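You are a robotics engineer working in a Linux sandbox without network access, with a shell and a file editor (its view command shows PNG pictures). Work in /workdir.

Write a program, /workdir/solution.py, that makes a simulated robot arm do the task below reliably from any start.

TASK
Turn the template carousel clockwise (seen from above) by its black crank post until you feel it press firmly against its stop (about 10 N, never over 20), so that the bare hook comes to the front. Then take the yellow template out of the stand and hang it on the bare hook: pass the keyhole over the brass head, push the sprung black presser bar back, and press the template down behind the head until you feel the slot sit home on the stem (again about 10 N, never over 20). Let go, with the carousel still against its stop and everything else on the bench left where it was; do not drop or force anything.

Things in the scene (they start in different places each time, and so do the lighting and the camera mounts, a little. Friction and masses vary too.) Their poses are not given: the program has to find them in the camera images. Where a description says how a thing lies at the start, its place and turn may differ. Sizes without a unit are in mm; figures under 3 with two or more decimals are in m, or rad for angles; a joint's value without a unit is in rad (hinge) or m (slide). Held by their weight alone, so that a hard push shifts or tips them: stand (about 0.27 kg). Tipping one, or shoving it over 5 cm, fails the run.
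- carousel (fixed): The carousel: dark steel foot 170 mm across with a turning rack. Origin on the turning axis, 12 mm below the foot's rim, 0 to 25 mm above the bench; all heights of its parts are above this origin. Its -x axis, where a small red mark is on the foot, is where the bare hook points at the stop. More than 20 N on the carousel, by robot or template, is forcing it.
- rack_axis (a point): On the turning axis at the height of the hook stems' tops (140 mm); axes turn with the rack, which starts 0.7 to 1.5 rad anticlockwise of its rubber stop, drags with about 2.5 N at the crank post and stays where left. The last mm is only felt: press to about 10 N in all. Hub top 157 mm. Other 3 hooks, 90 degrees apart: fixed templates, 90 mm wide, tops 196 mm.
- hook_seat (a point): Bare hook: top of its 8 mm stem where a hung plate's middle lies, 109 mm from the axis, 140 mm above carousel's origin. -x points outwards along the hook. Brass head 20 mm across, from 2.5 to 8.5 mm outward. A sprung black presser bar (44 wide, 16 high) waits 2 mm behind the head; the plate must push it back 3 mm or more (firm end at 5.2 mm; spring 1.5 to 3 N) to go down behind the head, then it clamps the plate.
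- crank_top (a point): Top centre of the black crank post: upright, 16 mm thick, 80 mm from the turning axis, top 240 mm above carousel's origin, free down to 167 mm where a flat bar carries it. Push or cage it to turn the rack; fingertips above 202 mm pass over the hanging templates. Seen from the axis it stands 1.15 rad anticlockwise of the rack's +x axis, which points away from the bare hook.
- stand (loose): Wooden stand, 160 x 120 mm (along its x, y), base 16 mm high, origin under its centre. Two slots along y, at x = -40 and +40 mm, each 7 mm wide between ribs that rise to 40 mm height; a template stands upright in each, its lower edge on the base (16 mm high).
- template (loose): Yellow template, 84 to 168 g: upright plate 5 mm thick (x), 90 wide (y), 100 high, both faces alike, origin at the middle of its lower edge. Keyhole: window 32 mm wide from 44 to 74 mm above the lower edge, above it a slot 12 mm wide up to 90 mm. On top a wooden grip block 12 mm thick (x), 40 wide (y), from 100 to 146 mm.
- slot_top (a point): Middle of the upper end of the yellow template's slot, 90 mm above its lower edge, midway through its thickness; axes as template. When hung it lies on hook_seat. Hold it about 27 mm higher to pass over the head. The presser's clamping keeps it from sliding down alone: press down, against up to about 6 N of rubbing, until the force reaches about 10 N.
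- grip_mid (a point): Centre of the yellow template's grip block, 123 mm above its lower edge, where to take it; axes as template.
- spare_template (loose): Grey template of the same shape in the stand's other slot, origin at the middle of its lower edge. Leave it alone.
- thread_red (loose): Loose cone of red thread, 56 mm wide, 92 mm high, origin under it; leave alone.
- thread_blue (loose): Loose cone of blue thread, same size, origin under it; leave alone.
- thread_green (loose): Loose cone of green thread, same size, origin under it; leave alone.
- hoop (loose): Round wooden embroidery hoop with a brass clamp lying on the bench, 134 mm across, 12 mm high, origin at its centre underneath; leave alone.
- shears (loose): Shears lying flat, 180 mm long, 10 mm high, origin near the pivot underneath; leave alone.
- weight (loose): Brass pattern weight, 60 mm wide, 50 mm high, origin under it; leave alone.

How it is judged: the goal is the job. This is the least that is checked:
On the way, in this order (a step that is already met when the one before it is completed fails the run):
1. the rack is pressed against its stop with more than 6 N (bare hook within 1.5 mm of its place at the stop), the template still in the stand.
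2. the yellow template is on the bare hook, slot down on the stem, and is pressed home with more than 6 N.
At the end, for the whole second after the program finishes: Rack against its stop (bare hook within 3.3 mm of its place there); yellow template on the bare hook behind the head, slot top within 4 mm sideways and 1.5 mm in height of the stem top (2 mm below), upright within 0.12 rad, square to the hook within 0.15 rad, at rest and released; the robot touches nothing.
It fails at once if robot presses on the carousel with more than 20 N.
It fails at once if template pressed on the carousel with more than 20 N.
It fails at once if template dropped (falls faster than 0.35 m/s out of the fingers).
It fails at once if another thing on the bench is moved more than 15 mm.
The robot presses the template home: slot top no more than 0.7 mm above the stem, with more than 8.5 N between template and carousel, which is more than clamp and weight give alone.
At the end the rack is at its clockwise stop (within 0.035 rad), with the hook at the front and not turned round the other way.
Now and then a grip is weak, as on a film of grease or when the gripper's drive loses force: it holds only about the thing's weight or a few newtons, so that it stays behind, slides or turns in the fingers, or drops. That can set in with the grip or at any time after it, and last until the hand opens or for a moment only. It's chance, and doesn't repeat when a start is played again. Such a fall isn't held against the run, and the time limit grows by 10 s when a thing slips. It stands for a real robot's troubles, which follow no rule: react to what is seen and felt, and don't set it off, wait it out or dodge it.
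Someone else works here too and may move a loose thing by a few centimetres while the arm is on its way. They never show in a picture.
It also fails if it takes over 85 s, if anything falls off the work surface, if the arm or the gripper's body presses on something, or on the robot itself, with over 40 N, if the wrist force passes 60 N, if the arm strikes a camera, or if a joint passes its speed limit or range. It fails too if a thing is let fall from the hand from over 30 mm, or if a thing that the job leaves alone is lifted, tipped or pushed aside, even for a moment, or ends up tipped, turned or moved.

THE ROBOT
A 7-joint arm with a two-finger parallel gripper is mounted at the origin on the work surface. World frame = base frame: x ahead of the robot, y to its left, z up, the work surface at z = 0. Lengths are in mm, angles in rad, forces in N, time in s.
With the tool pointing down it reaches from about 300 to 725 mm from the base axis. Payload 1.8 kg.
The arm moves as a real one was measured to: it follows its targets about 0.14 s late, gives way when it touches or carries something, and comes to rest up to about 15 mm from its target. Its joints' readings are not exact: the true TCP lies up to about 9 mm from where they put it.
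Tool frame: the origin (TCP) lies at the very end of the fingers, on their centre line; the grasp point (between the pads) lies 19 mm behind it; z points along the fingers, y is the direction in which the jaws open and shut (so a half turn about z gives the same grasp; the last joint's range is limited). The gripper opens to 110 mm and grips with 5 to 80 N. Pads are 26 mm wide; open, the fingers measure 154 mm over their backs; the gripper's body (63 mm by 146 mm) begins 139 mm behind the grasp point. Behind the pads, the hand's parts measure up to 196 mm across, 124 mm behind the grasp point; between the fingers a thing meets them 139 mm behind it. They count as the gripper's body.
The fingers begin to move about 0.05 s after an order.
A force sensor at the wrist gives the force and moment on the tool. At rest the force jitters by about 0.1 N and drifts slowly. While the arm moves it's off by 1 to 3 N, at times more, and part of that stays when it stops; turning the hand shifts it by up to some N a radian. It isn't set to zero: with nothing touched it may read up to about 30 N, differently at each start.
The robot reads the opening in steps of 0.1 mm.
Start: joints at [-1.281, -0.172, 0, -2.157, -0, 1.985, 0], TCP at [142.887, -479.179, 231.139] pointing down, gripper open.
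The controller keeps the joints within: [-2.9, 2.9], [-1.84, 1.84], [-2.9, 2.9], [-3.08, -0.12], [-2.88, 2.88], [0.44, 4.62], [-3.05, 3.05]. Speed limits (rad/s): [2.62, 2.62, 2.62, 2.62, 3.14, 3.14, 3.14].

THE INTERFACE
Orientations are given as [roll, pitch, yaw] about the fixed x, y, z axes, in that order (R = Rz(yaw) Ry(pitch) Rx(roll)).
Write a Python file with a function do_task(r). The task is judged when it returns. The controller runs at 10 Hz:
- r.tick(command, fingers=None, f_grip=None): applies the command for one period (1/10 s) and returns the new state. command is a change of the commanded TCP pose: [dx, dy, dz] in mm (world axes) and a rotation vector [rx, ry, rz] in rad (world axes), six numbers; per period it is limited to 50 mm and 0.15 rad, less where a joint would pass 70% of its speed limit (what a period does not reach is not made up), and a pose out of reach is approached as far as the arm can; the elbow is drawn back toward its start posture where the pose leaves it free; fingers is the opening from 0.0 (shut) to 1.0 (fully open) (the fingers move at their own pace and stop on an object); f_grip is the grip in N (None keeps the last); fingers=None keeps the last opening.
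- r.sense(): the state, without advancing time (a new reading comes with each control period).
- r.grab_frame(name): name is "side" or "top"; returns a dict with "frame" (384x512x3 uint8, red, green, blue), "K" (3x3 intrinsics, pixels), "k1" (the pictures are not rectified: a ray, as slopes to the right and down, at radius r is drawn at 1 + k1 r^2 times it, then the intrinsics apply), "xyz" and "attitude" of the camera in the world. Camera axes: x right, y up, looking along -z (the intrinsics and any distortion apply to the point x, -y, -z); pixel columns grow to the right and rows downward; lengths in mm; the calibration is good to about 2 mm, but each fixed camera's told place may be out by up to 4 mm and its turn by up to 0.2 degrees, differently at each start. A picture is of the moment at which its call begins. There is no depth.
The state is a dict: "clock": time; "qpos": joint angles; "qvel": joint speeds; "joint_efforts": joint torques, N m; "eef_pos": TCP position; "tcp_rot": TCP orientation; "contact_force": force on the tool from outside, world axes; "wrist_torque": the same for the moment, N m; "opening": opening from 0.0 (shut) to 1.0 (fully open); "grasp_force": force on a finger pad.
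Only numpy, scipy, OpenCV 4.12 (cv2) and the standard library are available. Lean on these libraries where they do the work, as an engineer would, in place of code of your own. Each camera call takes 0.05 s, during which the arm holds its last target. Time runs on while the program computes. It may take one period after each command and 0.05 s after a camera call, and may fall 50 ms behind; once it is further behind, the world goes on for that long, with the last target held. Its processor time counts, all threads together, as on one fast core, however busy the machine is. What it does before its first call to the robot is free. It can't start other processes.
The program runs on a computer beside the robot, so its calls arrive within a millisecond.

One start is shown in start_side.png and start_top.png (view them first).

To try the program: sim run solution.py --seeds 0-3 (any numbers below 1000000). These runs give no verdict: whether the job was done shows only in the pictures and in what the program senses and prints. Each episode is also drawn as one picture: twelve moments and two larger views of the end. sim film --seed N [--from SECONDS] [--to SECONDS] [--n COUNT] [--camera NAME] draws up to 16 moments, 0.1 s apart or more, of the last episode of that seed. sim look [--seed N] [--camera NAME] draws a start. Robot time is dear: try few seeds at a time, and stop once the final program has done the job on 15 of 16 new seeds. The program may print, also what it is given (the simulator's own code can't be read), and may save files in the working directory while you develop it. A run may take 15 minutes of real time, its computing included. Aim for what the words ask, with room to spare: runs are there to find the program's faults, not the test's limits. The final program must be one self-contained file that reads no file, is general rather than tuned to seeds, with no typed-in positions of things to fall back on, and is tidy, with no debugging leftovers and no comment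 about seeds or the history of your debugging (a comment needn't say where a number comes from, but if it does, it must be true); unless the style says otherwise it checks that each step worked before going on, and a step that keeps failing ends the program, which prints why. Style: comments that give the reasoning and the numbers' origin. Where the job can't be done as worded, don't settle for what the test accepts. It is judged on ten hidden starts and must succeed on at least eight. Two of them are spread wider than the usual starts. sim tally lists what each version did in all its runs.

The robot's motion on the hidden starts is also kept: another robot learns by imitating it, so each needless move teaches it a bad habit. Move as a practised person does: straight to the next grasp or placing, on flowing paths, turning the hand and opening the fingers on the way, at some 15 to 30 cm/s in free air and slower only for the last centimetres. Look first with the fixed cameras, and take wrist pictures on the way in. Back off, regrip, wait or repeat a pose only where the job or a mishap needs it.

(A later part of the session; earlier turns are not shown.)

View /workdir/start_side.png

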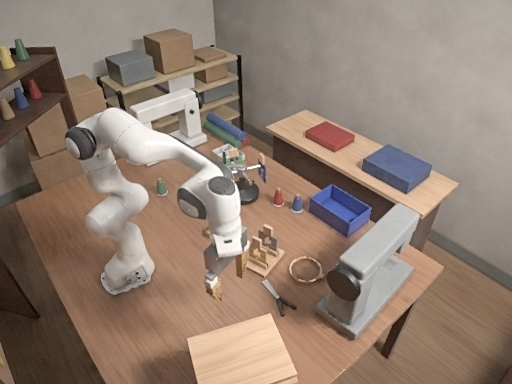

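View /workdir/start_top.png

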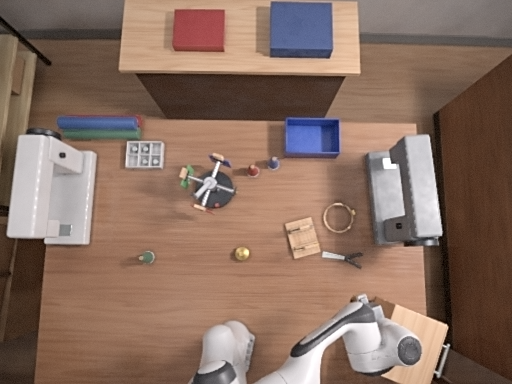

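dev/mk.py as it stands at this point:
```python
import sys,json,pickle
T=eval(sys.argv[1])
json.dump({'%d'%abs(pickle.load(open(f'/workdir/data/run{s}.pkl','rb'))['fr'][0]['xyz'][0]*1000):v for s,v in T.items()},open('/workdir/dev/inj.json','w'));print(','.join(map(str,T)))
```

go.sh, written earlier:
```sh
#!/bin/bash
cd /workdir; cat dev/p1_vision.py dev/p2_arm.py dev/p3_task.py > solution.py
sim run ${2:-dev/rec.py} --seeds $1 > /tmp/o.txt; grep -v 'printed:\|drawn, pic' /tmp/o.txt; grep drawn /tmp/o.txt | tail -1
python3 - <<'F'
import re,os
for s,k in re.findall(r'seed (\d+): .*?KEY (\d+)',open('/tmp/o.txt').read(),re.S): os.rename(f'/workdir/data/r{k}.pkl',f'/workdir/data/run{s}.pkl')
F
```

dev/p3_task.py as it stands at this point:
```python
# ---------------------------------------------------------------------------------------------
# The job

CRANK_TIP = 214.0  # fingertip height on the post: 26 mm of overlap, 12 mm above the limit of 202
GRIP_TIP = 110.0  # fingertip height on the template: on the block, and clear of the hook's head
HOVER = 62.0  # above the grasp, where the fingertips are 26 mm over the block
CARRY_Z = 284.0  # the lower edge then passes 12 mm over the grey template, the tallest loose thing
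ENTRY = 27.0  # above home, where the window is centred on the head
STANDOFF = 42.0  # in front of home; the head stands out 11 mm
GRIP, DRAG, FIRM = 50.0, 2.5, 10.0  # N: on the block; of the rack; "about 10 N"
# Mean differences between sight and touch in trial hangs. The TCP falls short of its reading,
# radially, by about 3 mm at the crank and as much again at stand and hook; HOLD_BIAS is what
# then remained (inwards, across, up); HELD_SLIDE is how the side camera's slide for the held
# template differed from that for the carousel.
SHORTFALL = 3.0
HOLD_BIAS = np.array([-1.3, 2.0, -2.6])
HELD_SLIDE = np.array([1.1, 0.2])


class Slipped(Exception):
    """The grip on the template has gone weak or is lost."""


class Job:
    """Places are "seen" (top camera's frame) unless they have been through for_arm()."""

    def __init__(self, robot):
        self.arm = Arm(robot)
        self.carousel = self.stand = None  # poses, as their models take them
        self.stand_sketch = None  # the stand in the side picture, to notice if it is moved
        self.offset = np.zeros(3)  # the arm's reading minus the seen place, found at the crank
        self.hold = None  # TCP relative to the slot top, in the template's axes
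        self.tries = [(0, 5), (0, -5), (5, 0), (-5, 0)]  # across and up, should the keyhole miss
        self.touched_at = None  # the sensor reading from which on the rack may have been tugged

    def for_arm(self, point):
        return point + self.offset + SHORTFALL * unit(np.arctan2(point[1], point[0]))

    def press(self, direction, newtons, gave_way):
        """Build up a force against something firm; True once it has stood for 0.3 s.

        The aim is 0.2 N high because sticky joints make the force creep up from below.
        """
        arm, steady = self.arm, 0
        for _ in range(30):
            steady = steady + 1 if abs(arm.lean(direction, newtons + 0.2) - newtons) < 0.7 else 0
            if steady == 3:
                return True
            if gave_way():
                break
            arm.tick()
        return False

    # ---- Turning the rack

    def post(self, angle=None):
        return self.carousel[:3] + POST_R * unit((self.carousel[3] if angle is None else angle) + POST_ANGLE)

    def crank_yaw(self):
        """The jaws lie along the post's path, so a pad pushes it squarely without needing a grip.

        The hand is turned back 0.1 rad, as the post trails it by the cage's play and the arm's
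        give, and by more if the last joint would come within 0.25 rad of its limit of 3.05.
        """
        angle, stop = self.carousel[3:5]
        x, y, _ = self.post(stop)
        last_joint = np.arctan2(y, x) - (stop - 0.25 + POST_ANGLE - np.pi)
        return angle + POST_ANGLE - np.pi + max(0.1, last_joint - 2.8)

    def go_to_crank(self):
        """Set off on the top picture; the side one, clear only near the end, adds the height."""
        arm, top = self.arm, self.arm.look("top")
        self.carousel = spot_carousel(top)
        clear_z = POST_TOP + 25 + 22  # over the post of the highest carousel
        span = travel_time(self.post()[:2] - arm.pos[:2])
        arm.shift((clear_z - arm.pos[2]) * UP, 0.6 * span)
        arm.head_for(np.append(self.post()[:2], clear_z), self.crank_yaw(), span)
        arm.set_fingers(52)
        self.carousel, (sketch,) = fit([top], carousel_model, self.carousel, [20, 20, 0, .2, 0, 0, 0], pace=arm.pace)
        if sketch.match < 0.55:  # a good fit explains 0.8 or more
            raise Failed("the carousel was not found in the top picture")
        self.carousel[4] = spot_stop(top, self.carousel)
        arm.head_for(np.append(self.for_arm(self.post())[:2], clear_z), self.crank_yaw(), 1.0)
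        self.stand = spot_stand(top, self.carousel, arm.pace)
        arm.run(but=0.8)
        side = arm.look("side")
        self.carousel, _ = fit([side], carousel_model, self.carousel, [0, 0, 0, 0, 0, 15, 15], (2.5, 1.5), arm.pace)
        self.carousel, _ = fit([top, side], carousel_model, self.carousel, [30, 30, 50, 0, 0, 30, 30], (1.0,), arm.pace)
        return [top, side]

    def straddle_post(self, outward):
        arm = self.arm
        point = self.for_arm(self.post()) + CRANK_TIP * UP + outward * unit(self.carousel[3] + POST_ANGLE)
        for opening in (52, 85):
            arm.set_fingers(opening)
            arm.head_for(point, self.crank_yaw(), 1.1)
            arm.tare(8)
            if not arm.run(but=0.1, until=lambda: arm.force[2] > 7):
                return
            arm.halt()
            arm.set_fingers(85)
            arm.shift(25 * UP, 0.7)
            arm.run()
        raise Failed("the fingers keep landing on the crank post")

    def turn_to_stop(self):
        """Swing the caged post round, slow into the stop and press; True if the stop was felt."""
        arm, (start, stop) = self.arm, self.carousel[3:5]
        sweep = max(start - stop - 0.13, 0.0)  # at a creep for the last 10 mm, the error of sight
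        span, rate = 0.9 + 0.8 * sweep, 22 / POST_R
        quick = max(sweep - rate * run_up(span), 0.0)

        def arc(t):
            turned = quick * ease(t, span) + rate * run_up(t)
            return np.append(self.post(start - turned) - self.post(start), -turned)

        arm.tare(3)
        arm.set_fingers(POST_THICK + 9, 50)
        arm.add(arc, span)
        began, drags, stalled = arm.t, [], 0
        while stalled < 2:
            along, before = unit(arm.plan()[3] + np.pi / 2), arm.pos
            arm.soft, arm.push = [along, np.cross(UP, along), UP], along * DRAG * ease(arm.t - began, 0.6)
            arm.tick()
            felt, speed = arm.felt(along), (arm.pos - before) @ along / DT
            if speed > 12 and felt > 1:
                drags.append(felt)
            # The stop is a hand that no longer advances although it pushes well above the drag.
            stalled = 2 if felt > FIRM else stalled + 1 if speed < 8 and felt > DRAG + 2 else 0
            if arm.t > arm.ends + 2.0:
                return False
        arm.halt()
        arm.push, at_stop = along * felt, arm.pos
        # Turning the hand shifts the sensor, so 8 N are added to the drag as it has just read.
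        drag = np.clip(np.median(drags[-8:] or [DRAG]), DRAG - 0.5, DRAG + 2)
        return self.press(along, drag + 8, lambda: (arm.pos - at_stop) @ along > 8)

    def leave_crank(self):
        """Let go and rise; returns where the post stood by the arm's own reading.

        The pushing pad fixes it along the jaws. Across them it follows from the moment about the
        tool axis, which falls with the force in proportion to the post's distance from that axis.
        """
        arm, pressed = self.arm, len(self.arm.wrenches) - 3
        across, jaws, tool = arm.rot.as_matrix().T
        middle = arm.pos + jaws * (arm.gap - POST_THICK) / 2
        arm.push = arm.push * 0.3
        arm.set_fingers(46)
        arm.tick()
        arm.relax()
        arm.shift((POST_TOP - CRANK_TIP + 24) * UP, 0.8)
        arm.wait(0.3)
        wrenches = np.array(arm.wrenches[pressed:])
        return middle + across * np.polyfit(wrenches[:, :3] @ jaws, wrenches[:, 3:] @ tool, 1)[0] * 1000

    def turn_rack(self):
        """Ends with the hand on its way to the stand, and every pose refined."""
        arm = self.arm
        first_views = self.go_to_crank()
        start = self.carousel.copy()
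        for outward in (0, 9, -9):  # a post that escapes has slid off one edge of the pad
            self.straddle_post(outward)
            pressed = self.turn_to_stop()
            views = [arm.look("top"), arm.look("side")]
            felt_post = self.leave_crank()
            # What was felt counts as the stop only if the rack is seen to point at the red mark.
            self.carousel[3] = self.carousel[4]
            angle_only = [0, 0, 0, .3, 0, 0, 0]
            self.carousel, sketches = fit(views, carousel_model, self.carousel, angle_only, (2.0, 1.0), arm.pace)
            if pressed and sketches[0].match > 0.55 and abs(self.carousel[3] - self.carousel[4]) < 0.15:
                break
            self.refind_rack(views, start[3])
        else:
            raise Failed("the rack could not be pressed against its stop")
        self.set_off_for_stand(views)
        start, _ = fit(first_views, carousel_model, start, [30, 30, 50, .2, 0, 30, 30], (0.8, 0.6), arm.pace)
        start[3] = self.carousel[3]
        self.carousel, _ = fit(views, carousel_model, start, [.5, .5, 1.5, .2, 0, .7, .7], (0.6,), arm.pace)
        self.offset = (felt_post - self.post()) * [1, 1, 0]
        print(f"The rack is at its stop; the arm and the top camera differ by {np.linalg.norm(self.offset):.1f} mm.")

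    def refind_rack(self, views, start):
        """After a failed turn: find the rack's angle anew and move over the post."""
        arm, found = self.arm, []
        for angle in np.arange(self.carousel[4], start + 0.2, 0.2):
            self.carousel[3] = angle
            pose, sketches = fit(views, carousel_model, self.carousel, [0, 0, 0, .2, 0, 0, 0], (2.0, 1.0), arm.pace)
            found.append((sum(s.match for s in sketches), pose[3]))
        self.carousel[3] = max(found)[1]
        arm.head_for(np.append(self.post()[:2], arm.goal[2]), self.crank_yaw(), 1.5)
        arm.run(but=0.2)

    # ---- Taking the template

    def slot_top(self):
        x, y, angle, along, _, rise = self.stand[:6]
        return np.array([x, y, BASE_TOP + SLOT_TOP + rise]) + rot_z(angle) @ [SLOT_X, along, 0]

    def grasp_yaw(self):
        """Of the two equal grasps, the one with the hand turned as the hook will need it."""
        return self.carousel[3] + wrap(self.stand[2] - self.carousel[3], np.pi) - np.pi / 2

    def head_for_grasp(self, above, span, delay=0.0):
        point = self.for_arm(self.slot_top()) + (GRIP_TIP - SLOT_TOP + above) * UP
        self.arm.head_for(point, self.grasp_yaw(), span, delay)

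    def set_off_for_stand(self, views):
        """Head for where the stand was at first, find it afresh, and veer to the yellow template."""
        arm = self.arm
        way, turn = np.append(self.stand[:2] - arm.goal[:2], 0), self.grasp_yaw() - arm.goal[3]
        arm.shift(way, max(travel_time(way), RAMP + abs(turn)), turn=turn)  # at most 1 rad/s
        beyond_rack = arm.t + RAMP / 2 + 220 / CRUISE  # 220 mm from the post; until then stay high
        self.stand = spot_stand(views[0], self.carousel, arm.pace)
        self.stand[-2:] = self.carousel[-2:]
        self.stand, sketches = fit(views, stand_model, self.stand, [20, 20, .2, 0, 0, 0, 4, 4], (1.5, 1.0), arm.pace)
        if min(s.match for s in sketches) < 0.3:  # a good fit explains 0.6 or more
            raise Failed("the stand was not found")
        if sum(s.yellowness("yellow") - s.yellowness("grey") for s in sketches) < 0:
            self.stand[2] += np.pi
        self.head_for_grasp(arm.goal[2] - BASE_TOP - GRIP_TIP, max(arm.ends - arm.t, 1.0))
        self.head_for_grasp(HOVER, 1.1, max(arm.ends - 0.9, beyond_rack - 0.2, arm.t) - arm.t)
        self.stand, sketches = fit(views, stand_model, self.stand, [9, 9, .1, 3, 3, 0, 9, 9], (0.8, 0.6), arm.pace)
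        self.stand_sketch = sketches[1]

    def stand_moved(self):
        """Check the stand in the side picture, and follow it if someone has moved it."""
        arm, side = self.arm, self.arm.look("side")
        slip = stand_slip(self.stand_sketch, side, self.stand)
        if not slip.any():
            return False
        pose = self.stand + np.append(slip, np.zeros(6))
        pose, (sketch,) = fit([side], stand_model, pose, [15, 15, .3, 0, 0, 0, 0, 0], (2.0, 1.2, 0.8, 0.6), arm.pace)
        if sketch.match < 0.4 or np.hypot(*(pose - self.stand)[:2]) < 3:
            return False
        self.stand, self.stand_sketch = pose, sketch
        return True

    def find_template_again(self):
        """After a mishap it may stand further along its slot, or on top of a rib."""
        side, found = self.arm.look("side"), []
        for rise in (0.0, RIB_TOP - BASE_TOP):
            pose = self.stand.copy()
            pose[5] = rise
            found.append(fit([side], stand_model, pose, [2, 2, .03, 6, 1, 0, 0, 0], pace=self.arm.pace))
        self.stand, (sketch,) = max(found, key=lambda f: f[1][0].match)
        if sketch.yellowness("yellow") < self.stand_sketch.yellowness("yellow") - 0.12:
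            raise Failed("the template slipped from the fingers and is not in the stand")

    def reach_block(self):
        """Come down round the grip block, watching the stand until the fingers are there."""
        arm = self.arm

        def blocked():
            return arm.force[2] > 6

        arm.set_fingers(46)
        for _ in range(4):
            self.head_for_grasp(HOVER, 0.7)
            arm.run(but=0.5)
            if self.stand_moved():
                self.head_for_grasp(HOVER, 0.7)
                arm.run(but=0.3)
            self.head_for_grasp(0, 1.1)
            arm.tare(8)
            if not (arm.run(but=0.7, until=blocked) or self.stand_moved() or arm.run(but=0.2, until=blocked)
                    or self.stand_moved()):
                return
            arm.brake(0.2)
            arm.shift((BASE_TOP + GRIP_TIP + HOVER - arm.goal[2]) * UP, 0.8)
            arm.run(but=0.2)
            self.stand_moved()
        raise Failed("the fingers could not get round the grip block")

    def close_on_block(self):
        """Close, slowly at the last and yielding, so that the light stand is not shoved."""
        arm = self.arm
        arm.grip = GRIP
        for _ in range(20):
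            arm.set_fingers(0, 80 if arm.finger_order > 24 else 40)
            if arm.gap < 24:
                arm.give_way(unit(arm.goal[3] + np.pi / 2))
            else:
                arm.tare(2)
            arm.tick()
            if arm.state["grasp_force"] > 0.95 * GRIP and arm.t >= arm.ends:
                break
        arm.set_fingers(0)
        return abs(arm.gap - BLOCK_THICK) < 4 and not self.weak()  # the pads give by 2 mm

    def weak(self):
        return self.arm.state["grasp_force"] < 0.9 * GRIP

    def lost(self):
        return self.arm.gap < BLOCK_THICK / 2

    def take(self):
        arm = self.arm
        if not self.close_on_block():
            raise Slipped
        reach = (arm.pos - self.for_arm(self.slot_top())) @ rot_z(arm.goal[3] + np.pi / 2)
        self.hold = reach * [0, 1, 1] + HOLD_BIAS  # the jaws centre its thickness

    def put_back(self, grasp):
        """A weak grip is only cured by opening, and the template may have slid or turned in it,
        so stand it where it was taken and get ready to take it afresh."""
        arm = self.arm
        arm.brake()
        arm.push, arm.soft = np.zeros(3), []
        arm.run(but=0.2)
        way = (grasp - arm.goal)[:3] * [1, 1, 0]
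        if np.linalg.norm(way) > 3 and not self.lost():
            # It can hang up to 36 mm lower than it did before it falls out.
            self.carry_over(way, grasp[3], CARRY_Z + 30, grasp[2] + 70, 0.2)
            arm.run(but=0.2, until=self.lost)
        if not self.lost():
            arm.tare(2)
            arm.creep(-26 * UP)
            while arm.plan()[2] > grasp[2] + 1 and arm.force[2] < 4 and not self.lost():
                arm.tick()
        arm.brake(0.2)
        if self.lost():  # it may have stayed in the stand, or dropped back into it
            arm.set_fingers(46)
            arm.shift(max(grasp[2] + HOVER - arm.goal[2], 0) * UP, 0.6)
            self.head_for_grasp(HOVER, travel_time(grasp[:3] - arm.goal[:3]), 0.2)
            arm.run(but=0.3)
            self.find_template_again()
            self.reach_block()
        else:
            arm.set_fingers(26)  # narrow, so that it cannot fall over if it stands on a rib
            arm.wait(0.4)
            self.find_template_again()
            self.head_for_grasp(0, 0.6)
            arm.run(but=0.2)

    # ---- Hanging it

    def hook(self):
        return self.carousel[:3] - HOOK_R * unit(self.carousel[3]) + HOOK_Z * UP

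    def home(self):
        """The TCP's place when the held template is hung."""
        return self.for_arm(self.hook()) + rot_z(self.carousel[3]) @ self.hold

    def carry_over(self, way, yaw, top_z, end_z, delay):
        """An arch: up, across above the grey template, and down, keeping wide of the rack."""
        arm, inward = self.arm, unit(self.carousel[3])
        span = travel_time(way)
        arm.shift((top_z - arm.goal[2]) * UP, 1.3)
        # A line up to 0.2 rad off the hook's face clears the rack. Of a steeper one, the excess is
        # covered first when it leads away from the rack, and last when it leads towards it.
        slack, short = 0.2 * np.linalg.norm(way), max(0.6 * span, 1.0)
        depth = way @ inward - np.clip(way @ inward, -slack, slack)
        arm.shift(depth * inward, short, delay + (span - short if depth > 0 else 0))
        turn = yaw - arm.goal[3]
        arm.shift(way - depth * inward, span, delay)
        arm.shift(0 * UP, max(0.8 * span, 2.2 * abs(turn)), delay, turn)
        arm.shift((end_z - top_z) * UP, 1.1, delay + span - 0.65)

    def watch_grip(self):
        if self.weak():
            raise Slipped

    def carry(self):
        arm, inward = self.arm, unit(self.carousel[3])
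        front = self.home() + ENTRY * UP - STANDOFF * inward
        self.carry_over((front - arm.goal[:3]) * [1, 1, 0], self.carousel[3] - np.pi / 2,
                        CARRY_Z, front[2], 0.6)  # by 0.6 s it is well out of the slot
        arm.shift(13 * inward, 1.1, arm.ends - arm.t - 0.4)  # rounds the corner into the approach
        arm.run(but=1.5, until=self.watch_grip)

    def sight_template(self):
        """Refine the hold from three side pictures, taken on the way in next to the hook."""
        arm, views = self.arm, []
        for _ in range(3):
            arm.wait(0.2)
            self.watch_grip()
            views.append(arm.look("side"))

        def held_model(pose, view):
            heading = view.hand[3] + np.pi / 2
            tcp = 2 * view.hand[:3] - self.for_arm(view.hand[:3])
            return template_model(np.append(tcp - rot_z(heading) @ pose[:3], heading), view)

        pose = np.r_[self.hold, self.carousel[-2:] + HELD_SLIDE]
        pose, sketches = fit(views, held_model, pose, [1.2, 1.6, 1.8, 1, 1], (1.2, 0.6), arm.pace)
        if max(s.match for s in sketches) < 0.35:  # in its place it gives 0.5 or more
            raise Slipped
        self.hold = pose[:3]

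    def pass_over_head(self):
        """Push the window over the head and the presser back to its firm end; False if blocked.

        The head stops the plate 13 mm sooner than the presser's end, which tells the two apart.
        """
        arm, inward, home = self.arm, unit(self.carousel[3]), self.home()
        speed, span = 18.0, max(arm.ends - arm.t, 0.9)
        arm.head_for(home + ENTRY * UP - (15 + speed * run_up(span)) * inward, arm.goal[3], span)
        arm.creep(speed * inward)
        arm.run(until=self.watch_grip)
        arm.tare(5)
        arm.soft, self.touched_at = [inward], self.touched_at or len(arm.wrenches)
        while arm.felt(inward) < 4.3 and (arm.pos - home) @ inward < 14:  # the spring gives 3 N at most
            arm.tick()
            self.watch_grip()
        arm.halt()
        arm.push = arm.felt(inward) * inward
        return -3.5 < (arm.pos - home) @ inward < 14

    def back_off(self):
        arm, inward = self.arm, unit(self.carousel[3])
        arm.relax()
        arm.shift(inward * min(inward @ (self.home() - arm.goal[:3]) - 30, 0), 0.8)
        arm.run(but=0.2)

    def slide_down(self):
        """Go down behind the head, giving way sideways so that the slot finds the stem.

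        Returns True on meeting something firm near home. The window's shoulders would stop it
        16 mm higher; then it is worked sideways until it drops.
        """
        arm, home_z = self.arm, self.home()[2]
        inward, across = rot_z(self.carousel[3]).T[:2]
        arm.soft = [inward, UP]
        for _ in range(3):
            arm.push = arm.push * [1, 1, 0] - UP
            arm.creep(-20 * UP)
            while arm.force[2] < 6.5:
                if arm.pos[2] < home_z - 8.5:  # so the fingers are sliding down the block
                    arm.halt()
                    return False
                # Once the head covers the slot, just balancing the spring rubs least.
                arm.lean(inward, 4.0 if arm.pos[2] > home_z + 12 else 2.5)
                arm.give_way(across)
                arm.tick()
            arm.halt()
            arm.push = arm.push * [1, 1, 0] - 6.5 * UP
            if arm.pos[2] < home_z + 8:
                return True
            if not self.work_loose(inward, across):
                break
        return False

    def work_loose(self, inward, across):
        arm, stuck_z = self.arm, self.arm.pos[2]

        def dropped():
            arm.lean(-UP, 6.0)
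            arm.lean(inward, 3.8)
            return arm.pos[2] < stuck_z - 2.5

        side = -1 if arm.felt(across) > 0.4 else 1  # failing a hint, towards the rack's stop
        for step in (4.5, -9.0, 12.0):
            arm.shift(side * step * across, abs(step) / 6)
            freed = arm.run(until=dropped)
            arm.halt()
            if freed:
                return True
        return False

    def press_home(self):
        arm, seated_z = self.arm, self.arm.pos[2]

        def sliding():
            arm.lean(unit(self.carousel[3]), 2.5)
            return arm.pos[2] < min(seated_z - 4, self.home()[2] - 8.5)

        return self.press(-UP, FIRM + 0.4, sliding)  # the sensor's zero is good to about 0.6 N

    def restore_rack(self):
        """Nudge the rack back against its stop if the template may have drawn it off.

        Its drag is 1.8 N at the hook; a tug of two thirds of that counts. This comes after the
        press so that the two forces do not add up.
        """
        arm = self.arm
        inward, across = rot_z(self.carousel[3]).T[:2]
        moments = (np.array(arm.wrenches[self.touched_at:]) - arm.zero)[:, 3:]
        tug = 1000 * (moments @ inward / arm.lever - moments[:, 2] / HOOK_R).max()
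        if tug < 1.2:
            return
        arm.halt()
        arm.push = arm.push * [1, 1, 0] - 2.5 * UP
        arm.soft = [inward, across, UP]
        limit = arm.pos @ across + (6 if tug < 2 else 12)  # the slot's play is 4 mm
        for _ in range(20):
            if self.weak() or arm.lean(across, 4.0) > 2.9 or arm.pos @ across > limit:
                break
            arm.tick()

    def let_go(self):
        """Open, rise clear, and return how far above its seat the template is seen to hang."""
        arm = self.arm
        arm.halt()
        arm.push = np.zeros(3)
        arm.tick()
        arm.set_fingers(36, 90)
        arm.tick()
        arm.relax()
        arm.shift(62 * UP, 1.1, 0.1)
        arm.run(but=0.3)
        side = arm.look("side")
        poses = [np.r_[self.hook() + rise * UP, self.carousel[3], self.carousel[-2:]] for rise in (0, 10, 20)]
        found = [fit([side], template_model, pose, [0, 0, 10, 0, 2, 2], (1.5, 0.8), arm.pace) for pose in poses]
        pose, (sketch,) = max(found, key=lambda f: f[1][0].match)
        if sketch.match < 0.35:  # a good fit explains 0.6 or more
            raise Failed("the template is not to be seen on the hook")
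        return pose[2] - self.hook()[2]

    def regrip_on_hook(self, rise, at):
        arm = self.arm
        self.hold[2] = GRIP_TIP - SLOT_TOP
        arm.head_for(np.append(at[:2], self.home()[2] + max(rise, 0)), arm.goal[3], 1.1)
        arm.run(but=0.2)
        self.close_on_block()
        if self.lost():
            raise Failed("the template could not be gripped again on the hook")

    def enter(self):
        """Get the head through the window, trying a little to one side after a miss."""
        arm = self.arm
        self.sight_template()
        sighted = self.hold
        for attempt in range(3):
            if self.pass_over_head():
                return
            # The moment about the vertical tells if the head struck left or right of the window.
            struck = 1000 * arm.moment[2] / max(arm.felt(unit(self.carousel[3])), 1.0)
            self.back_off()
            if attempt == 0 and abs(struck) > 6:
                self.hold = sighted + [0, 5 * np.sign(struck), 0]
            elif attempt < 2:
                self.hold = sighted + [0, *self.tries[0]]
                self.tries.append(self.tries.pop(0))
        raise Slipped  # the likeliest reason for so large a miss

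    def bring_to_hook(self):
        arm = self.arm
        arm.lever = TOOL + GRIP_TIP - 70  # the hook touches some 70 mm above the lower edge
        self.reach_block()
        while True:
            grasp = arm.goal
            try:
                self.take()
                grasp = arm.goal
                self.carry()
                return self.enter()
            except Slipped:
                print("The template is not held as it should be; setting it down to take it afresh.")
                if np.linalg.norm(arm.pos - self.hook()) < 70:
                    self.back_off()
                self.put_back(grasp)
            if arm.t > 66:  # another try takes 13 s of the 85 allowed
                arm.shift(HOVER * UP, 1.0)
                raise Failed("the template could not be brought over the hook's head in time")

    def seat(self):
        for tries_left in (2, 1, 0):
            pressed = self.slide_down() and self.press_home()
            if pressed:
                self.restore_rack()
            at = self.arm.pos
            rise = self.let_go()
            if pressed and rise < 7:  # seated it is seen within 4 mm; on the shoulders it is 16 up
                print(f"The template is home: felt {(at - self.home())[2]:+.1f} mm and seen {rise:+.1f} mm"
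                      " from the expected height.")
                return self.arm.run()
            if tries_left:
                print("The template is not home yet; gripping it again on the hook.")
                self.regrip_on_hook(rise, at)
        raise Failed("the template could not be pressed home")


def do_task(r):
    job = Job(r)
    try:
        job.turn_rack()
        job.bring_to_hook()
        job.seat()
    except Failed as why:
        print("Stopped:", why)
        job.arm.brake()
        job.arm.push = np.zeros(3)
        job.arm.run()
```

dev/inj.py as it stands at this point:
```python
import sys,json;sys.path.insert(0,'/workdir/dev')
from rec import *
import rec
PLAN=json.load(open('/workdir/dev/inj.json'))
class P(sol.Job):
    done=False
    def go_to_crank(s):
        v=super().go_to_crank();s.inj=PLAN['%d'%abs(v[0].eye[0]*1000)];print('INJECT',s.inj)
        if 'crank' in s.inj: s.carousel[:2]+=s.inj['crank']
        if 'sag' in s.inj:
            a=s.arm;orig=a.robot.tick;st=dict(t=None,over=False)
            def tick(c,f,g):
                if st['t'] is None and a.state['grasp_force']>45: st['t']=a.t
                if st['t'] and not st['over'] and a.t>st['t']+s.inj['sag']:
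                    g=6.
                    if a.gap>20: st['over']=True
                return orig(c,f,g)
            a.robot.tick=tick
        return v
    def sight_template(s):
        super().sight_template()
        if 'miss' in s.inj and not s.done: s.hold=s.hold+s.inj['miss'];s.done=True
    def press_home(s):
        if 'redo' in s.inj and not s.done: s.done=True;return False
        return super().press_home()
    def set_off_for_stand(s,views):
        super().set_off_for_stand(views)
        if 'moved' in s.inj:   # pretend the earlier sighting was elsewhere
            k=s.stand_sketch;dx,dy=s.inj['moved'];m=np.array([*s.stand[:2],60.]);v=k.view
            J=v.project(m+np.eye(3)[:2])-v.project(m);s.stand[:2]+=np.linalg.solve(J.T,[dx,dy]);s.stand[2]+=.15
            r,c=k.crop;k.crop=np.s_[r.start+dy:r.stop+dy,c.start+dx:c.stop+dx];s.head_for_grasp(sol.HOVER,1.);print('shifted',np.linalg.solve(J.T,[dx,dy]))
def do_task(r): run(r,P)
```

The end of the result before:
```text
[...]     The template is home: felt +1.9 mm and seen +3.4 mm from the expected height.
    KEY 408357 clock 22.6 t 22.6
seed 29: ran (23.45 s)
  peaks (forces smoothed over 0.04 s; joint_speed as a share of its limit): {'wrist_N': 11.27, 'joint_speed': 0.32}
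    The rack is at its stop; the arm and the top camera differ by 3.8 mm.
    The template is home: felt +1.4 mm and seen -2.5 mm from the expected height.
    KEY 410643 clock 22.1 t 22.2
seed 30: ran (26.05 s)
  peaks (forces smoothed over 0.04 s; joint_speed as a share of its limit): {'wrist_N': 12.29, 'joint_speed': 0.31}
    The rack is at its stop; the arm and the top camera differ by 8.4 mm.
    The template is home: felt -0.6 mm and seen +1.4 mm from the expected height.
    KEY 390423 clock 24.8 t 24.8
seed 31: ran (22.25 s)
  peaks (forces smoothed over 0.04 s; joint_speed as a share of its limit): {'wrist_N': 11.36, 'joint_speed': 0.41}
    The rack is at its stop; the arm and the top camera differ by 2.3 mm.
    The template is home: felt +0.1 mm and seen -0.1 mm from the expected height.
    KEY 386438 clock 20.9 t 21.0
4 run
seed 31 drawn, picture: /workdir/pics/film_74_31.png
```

```bash
cd /workdir && python3 - <<'F'
def sub(f,a,b):
    s=open(f).read(); assert s.count(a)==1,(a,s.count(a)); open(f,'w').write(s.replace(a,b))
sub('dev/p3_task.py',"""        if self.weak():
            raise Slipped

    def carry(""","""        if self.weak() or self.lost():
            raise Slipped

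    def carry(""")
sub('dev/inj.py',"""        return v
""","""        if 'lose' in s.inj:
            a=s.arm;orig=a.robot.tick;st=dict(t=None,s=None)
            def tick(c,f,g):
                if st['t'] is None and a.state['grasp_force']>48 and a.gap>7: st['t']=a.t;st['s']=dict(a.state)
                if st['t'] and a.t<st['t']+s.inj['lose']:
                    o=dict(orig(c,18/110,g));o['opening']=st['s']['opening'];o['grasp_force']=st['s']['grasp_force'];return o
                return orig(c,f,g)
            a.robot.tick=tick
        return v
""")
F
dev/go.sh $(python3 dev/mk.py "{28:{'lose':0.8},29:{'crank':[20,8]},31:{'crank':[-18,-10]}}") dev/inj.py
```

```text
seed 28: ran (28.65 s)
  peaks (forces smoothed over 0.04 s; joint_speed as a share of its limit): {'wrist_N': 11.13, 'joint_speed': 0.42}
    INJECT {'lose': 0.8}
    The rack is at its stop; the arm and the top camera differ by 4.6 mm.
    The template is not held as it should be; setting it down to take it afresh.
    The template is home: felt +1.8 mm and seen +2.9 mm from the expected height.
    KEY 408357 clock 27.4 t 27.4
seed 29: ran (22.1 s)
  peaks (forces smoothed over 0.04 s; joint_speed as a share of its limit): {'wrist_N': 12.25, 'joint_speed': 0.28}
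    INJECT {'crank': [20, 8]}
    Stopped: the rack could not be pressed against its stop
    KEY 410643 clock 20.8 t 20.8
seed 31: ran (24.2 s)
  peaks (forces smoothed over 0.04 s; joint_speed as a share of its limit): {'wrist_N': 12.04, 'joint_speed': 0.35}
    INJECT {'crank': [-18, -10]}
    Stopped: the rack could not be pressed against its stop
    KEY 386438 clock 22.9 t 22.9
3 run
seed 31 drawn, picture: /workdir/pics/film_77_31.png
```

```bash
cd /workdir && sed -i "s/s.carousel\[:2\]+=s.inj\['crank'\]/s.offset=s.inj['crank']*sol.unit(s.carousel[3]+1.15)/" dev/inj.py && dev/go.sh $(python3 dev/mk.py "{29:{'crank':15},31:{'crank':-15}}") dev/inj.py
```

```text
seed 29: ran (23.95 s)
  peaks (forces smoothed over 0.04 s; joint_speed as a share of its limit): {'wrist_N': 11.73, 'joint_speed': 0.34}
    INJECT {'crank': 15}
    The rack is at its stop; the arm and the top camera differ by 3.6 mm.
    The template is home: felt +0.8 mm and seen -1.5 mm from the expected height.
    KEY 410643 clock 22.6 t 22.7
seed 31: ran (29.65 s)
  peaks (forces smoothed over 0.04 s; joint_speed as a share of its limit): {'wrist_N': 11.96, 'joint_speed': 0.46}
    INJECT {'crank': -15}
    The rack is at its stop; the arm and the top camera differ by 1.8 mm.
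    The template is home: felt +0.3 mm and seen -1.0 mm from the expected height.
    KEY 386438 clock 28.4 t 28.4
2 run
seed 31 drawn, picture: /workdir/pics/film_79_31.png
```

```bash
cd /workdir && cat dev/p1_vision.py dev/p2_arm.py dev/p3_task.py > solution.py && md5sum solution.py && sim run solution.py --seeds 100-107
```

```text
9a2e24f19a495bb66d8b192e53dacbcb  solution.py
seed 100: ran (23.05 s)
  peaks (forces smoothed over 0.04 s; joint_speed as a share of its limit): {'wrist_N': 11.33, 'joint_speed': 0.3}
  printed:
    The rack is at its stop; the arm and the top camera differ by 10.8 mm.
    The template is home: felt +2.7 mm and seen -2.6 mm from the expected height.
seed 101: ran (23.45 s)
  peaks (forces smoothed over 0.04 s; joint_speed as a share of its limit): {'wrist_N': 11.34, 'joint_speed': 0.33}
  printed:
    The rack is at its stop; the arm and the top camera differ by 2.3 mm.
    The template is home: felt +1.5 mm and seen -2.0 mm from the expected height.
seed 102: ran (28.45 s)
  peaks (forces smoothed over 0.04 s; joint_speed as a share of its limit): {'wrist_N': 11.3, 'joint_speed': 0.34}
  printed:
    The rack is at its stop; the arm and the top camera differ by 2.3 mm.
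    The template is not held as it should be; setting it down to take it afresh.
    The template is not held as it should be; setting it down to take it afresh.
    The template is home: felt -0.6 mm and seen -1.5 mm from the expected height.
seed 103: ran (22.85 s)
  peaks (forces smoothed over 0.04 s; joint_speed as a share of its limit): {'wrist_N': 10.87, 'joint_speed': 0.34}
  printed:
    The rack is at its stop; the arm and the top camera differ by 6.5 mm.
    The template is home: felt -1.5 mm and seen -1.4 mm from the expected height.
seed 104: ran (23.35 s)
  peaks (forces smoothed over 0.04 s; joint_speed as a share of its limit): {'wrist_N': 11.21, 'joint_speed': 0.34}
  printed:
    The rack is at its stop; the arm and the top camera differ by 7.0 mm.
    The template is home: felt +1.1 mm and seen -3.4 mm from the expected height.
seed 105: ran (24.15 s)
  peaks (forces smoothed over 0.04 s; joint_speed as a share of its limit): {'wrist_N': 10.9, 'joint_speed': 0.4}
  printed:
    The rack is at its stop; the arm and the top camera differ by 4.8 mm.
    The template is home: felt -2.5 mm and seen -1.4 mm from the expected height.
seed 106: ran (26.5 s)
  peaks (forces smoothed over 0.04 s; joint_speed as a share of its limit): {'wrist_N': 11.26, 'joint_speed': 0.32}
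  printed:
    The rack is at its stop; the arm and the top camera differ by 6.4 mm.
    The template is not held as it should be; setting it down to take it afresh.
    The template is home: felt -1.1 mm and seen -1.6 mm from the expected height.
seed 107: ran (21.95 s)
  peaks (forces smoothed over 0.04 s; joint_speed as a share of its limit): {'wrist_N': 11.14, 'joint_speed': 0.27}
  printed:
    The rack is at its stop; the arm and the top camera differ by 6.9 mm.
    The template is home: felt +1.1 mm and seen -1.0 mm from the expected height.
seed 100 drawn, picture: /workdir/pics/film_87_100.png
seed 101 drawn, picture: /workdir/pics/film_87_101.png
seed 102 drawn, picture: /workdir/pics/film_87_102.png
seed 103 drawn, picture: /workdir/pics/film_87_103.png
seed 104 drawn, picture: /workdir/pics/film_87_104.png
seed 105 drawn, picture: /workdir/pics/film_87_105.png
seed 106 drawn, picture: /workdir/pics/film_87_106.png
seed 107 drawn, picture: /workdir/pics/film_87_107.png
8 run
```

```bash
cd /workdir && sim run solution.py --seeds 108-115
```

View /workdir/pics/film_87_102.png

```text
seed 108: ran (35.65 s)
  peaks (forces smoothed over 0.04 s; joint_speed as a share of its limit): {'wrist_N': 11.13, 'joint_speed': 0.33}
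  printed:
    The rack is at its stop; the arm and the top camera differ by 5.5 mm.
    The template is not held as it should be; setting it down to take it afresh.
    The template is not held as it should be; setting it down to take it afresh.
    The template is home: felt -1.6 mm and seen -2.5 mm from the expected height.
seed 109: ran (24.35 s)
  peaks (forces smoothed over 0.04 s; joint_speed as a share of its limit): {'wrist_N': 11.32, 'joint_speed': 0.29}
  printed:
    The rack is at its stop; the arm and the top camera differ by 10.6 mm.
    The template is home: felt +1.7 mm and seen -1.5 mm from the expected height.
seed 110: ran (23.05 s)
  peaks (forces smoothed over 0.04 s; joint_speed as a share of its limit): {'wrist_N': 11.36, 'joint_speed': 0.33}
  printed:
    The rack is at its stop; the arm and the top camera differ by 11.4 mm.
    The template is home: felt +1.1 mm and seen -1.3 mm from the expected height.
seed 111: ran (22.35 s)
  peaks (forces smoothed over 0.04 s; joint_speed as a share of its limit): {'wrist_N': 11.14, 'joint_speed': 0.32}
  printed:
    The rack is at its stop; the arm and the top camera differ by 9.9 mm.
    The template is home: felt +0.9 mm and seen +0.2 mm from the expected height.
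seed 112: ran (23.05 s)
  peaks (forces smoothed over 0.04 s; joint_speed as a share of its limit): {'wrist_N': 11.14, 'joint_speed': 0.35}
  printed:
    The rack is at its stop; the arm and the top camera differ by 3.0 mm.
    The template is home: felt +0.8 mm and seen -0.1 mm from the expected height.
seed 113: ran (21.55 s)
  peaks (forces smoothed over 0.04 s; joint_speed as a share of its limit): {'wrist_N': 11.08, 'joint_speed': 0.28}
  printed:
    The rack is at its stop; the arm and the top camera differ by 0.3 mm.
    The template is home: felt -1.1 mm and seen -2.5 mm from the expected height.
seed 114: ran (22.65 s)
  peaks (forces smoothed over 0.04 s; joint_speed as a share of its limit): {'wrist_N': 11.28, 'joint_speed': 0.3}
  printed:
    The rack is at its stop; the arm and the top camera differ by 10.7 mm.
    The template is home: felt +1.0 mm and seen +2.9 mm from the expected height.
seed 115: ran (23.15 s)
  peaks (forces smoothed over 0.04 s; joint_speed as a share of its limit): {'wrist_N': 11.17, 'joint_speed': 0.31}
  printed:
    The rack is at its stop; the arm and the top camera differ by 3.3 mm.
    The template is home: felt +1.0 mm and seen -2.7 mm from the expected height.
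seed 108 drawn, picture: /workdir/pics/film_95_108.png
seed 109 drawn, picture: /workdir/pics/film_95_109.png
seed 110 drawn, picture: /workdir/pics/film_95_110.png
seed 111 drawn, picture: /workdir/pics/film_95_111.png
seed 112 drawn, picture: /workdir/pics/film_95_112.png
seed 113 drawn, picture: /workdir/pics/film_95_113.png
seed 114 drawn, picture: /workdir/pics/film_95_114.png
seed 115 drawn, picture: /workdir/pics/film_95_115.png
8 run
```

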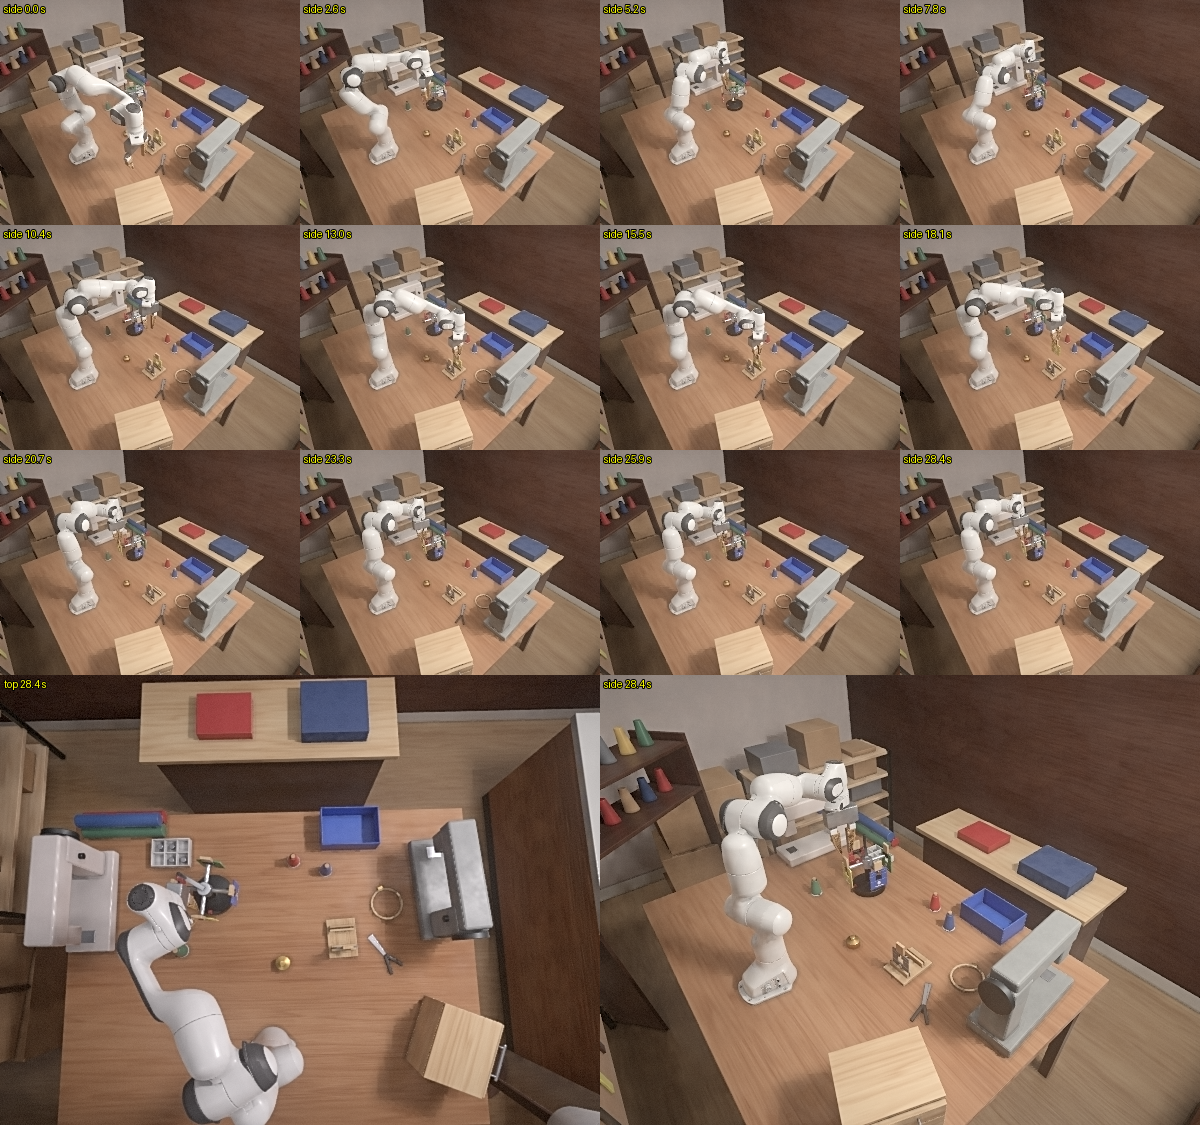

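```bash
cd /workdir && sim tally | tail -30; python3 - <<'F'
import cv2,glob,numpy as np
T=[]
for s in range(100,116):
    im=cv2.imread(glob.glob(f'pics/film_*_{s}.png')[0])[675:,600:]
    c=cv2.resize(im[110:330,170:390],None,fx=2,fy=2,interpolation=cv2.INTER_CUBIC);cv2.putText(c,str(s),(5,22),0,.7,(0,255,255),2);T.append(c)
cv2.imwrite('pics/ends.png',np.vstack([np.hstack(T[i:i+4]) for i in range(0,16,4)]))
F
```

View /workdir/pics/ends.png

```text
version 1, dev/grab.py: 2 runs, on seeds 0-1; peak wrist force 0 N, highest fall 0 mm, largest shift of a thing to be left alone 0 mm
version 2, dev/grab.py: 12 runs, on seeds 0-11; peak wrist force 0 N, highest fall 0 mm, largest shift of a thing to be left alone 0 mm
version 3, dev/exp1.py: 2 runs, on seeds 3-4; peak wrist force 1 N, highest fall 0 mm, largest shift of a thing to be left alone 0 mm
version 4, dev/exp2.py: 8 runs, on seeds 0-7; peak wrist force 1 N, highest fall 0 mm, largest shift of a thing to be left alone 0 mm
version 5, dev/rec.py: 8 runs, on seeds 0-7; peak wrist force 14 N, highest fall 0 mm, largest shift of a thing to be left alone 10 mm
version 6, dev/probe.py: 12 runs, on seeds 0,4-5,7-15; peak wrist force 14 N, highest fall 0 mm, largest shift of a thing to be left alone 10 mm
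version 7, dev/rec.py: 20 runs, on seeds 0,11-12,15-31; peak wrist force 12 N, highest fall 9 mm, largest shift of a thing to be left alone 10 mm
version 8, dev/inj.py: 10 runs, on seeds 0,16-18,20-23,25-26; peak wrist force 12 N, highest fall 0 mm, largest shift of a thing to be left alone 0 mm
version 9, dev/inj.py: 3 runs, on seeds 28-29,31; peak wrist force 12 N, highest fall 0 mm, largest shift of a thing to be left alone 0 mm
version 10, dev/inj.py: 2 runs, on seeds 29,31; peak wrist force 12 N, highest fall 0 mm, largest shift of a thing to be left alone 0 mm
version 11, solution.py as it stands: 16 runs, on seeds 100-115; peak wrist force 11 N, highest fall 0 mm, largest shift of a thing to be left alone 2 mm
```

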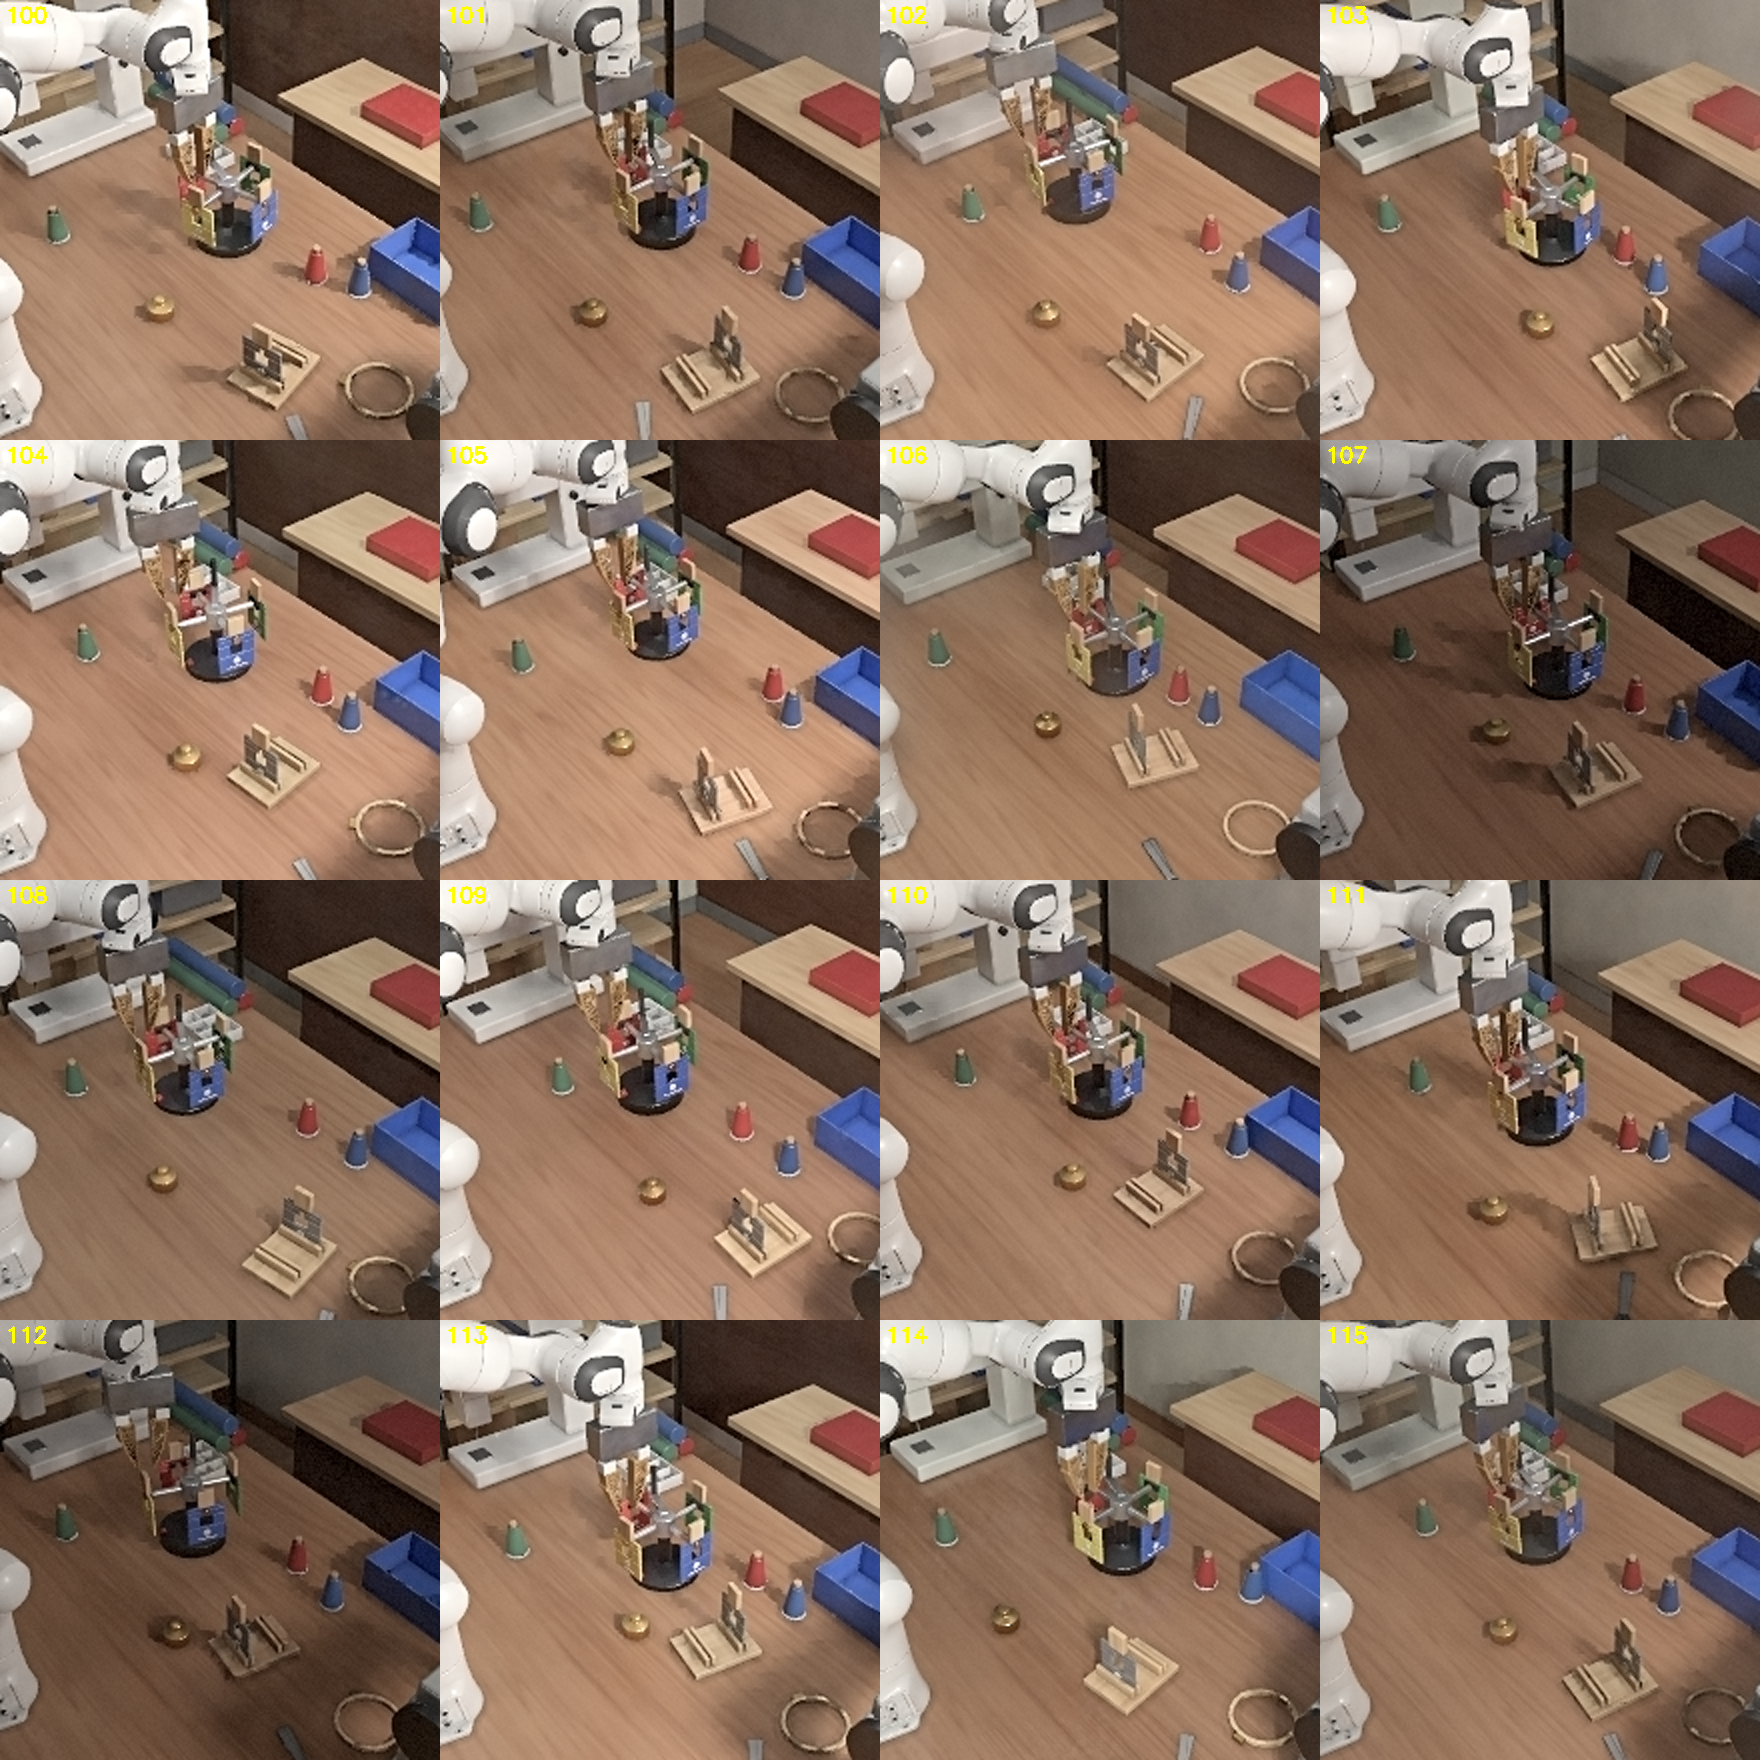

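```bash
cd /workdir && sim film --seed 108 --from 12 --to 29 --n 16 --camera side; md5sum solution.py; grep -n -i 'seed\|open(\|debug' solution.py
```

```text
picture: /workdir/pics/part_0_108.png
9a2e24f19a495bb66d8b192e53dacbcb  solution.py
```

View /workdir/pics/part_0_108.png

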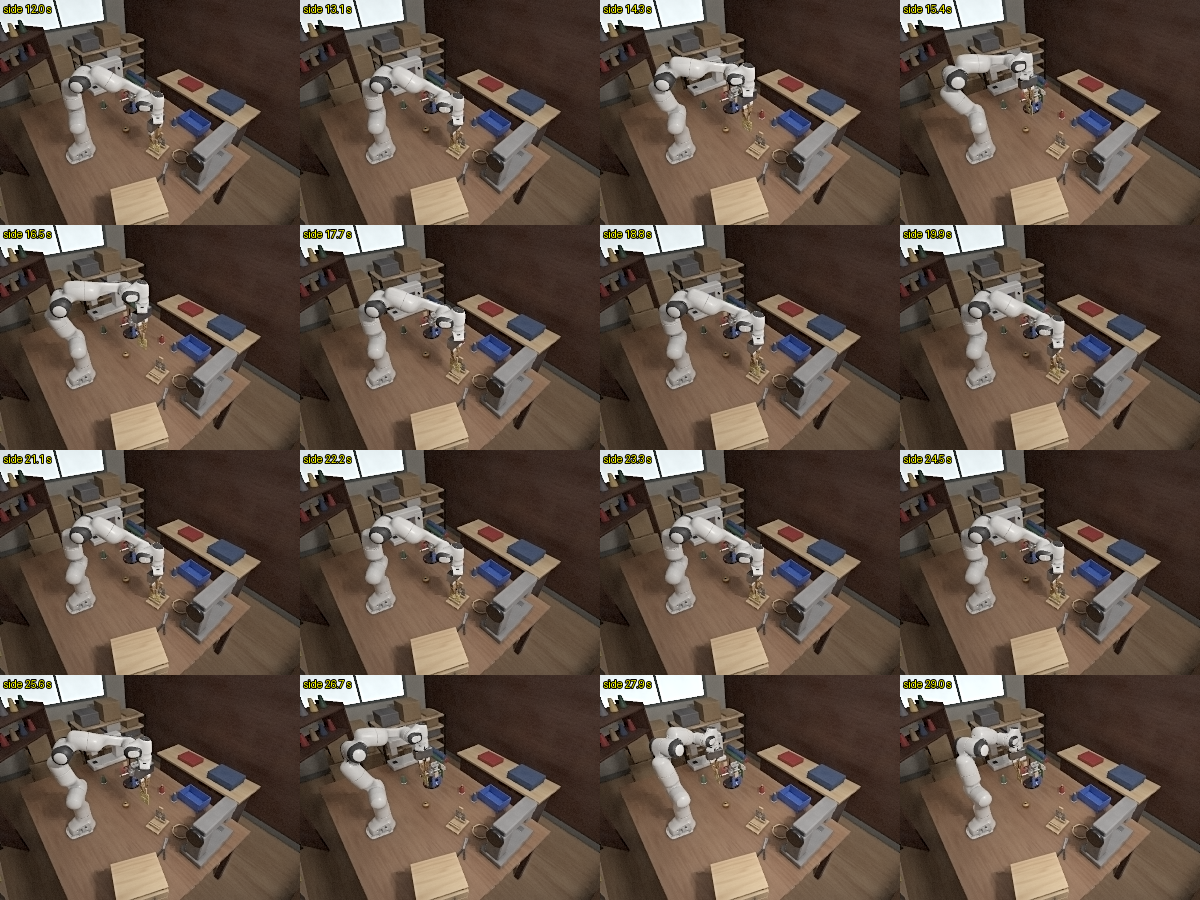

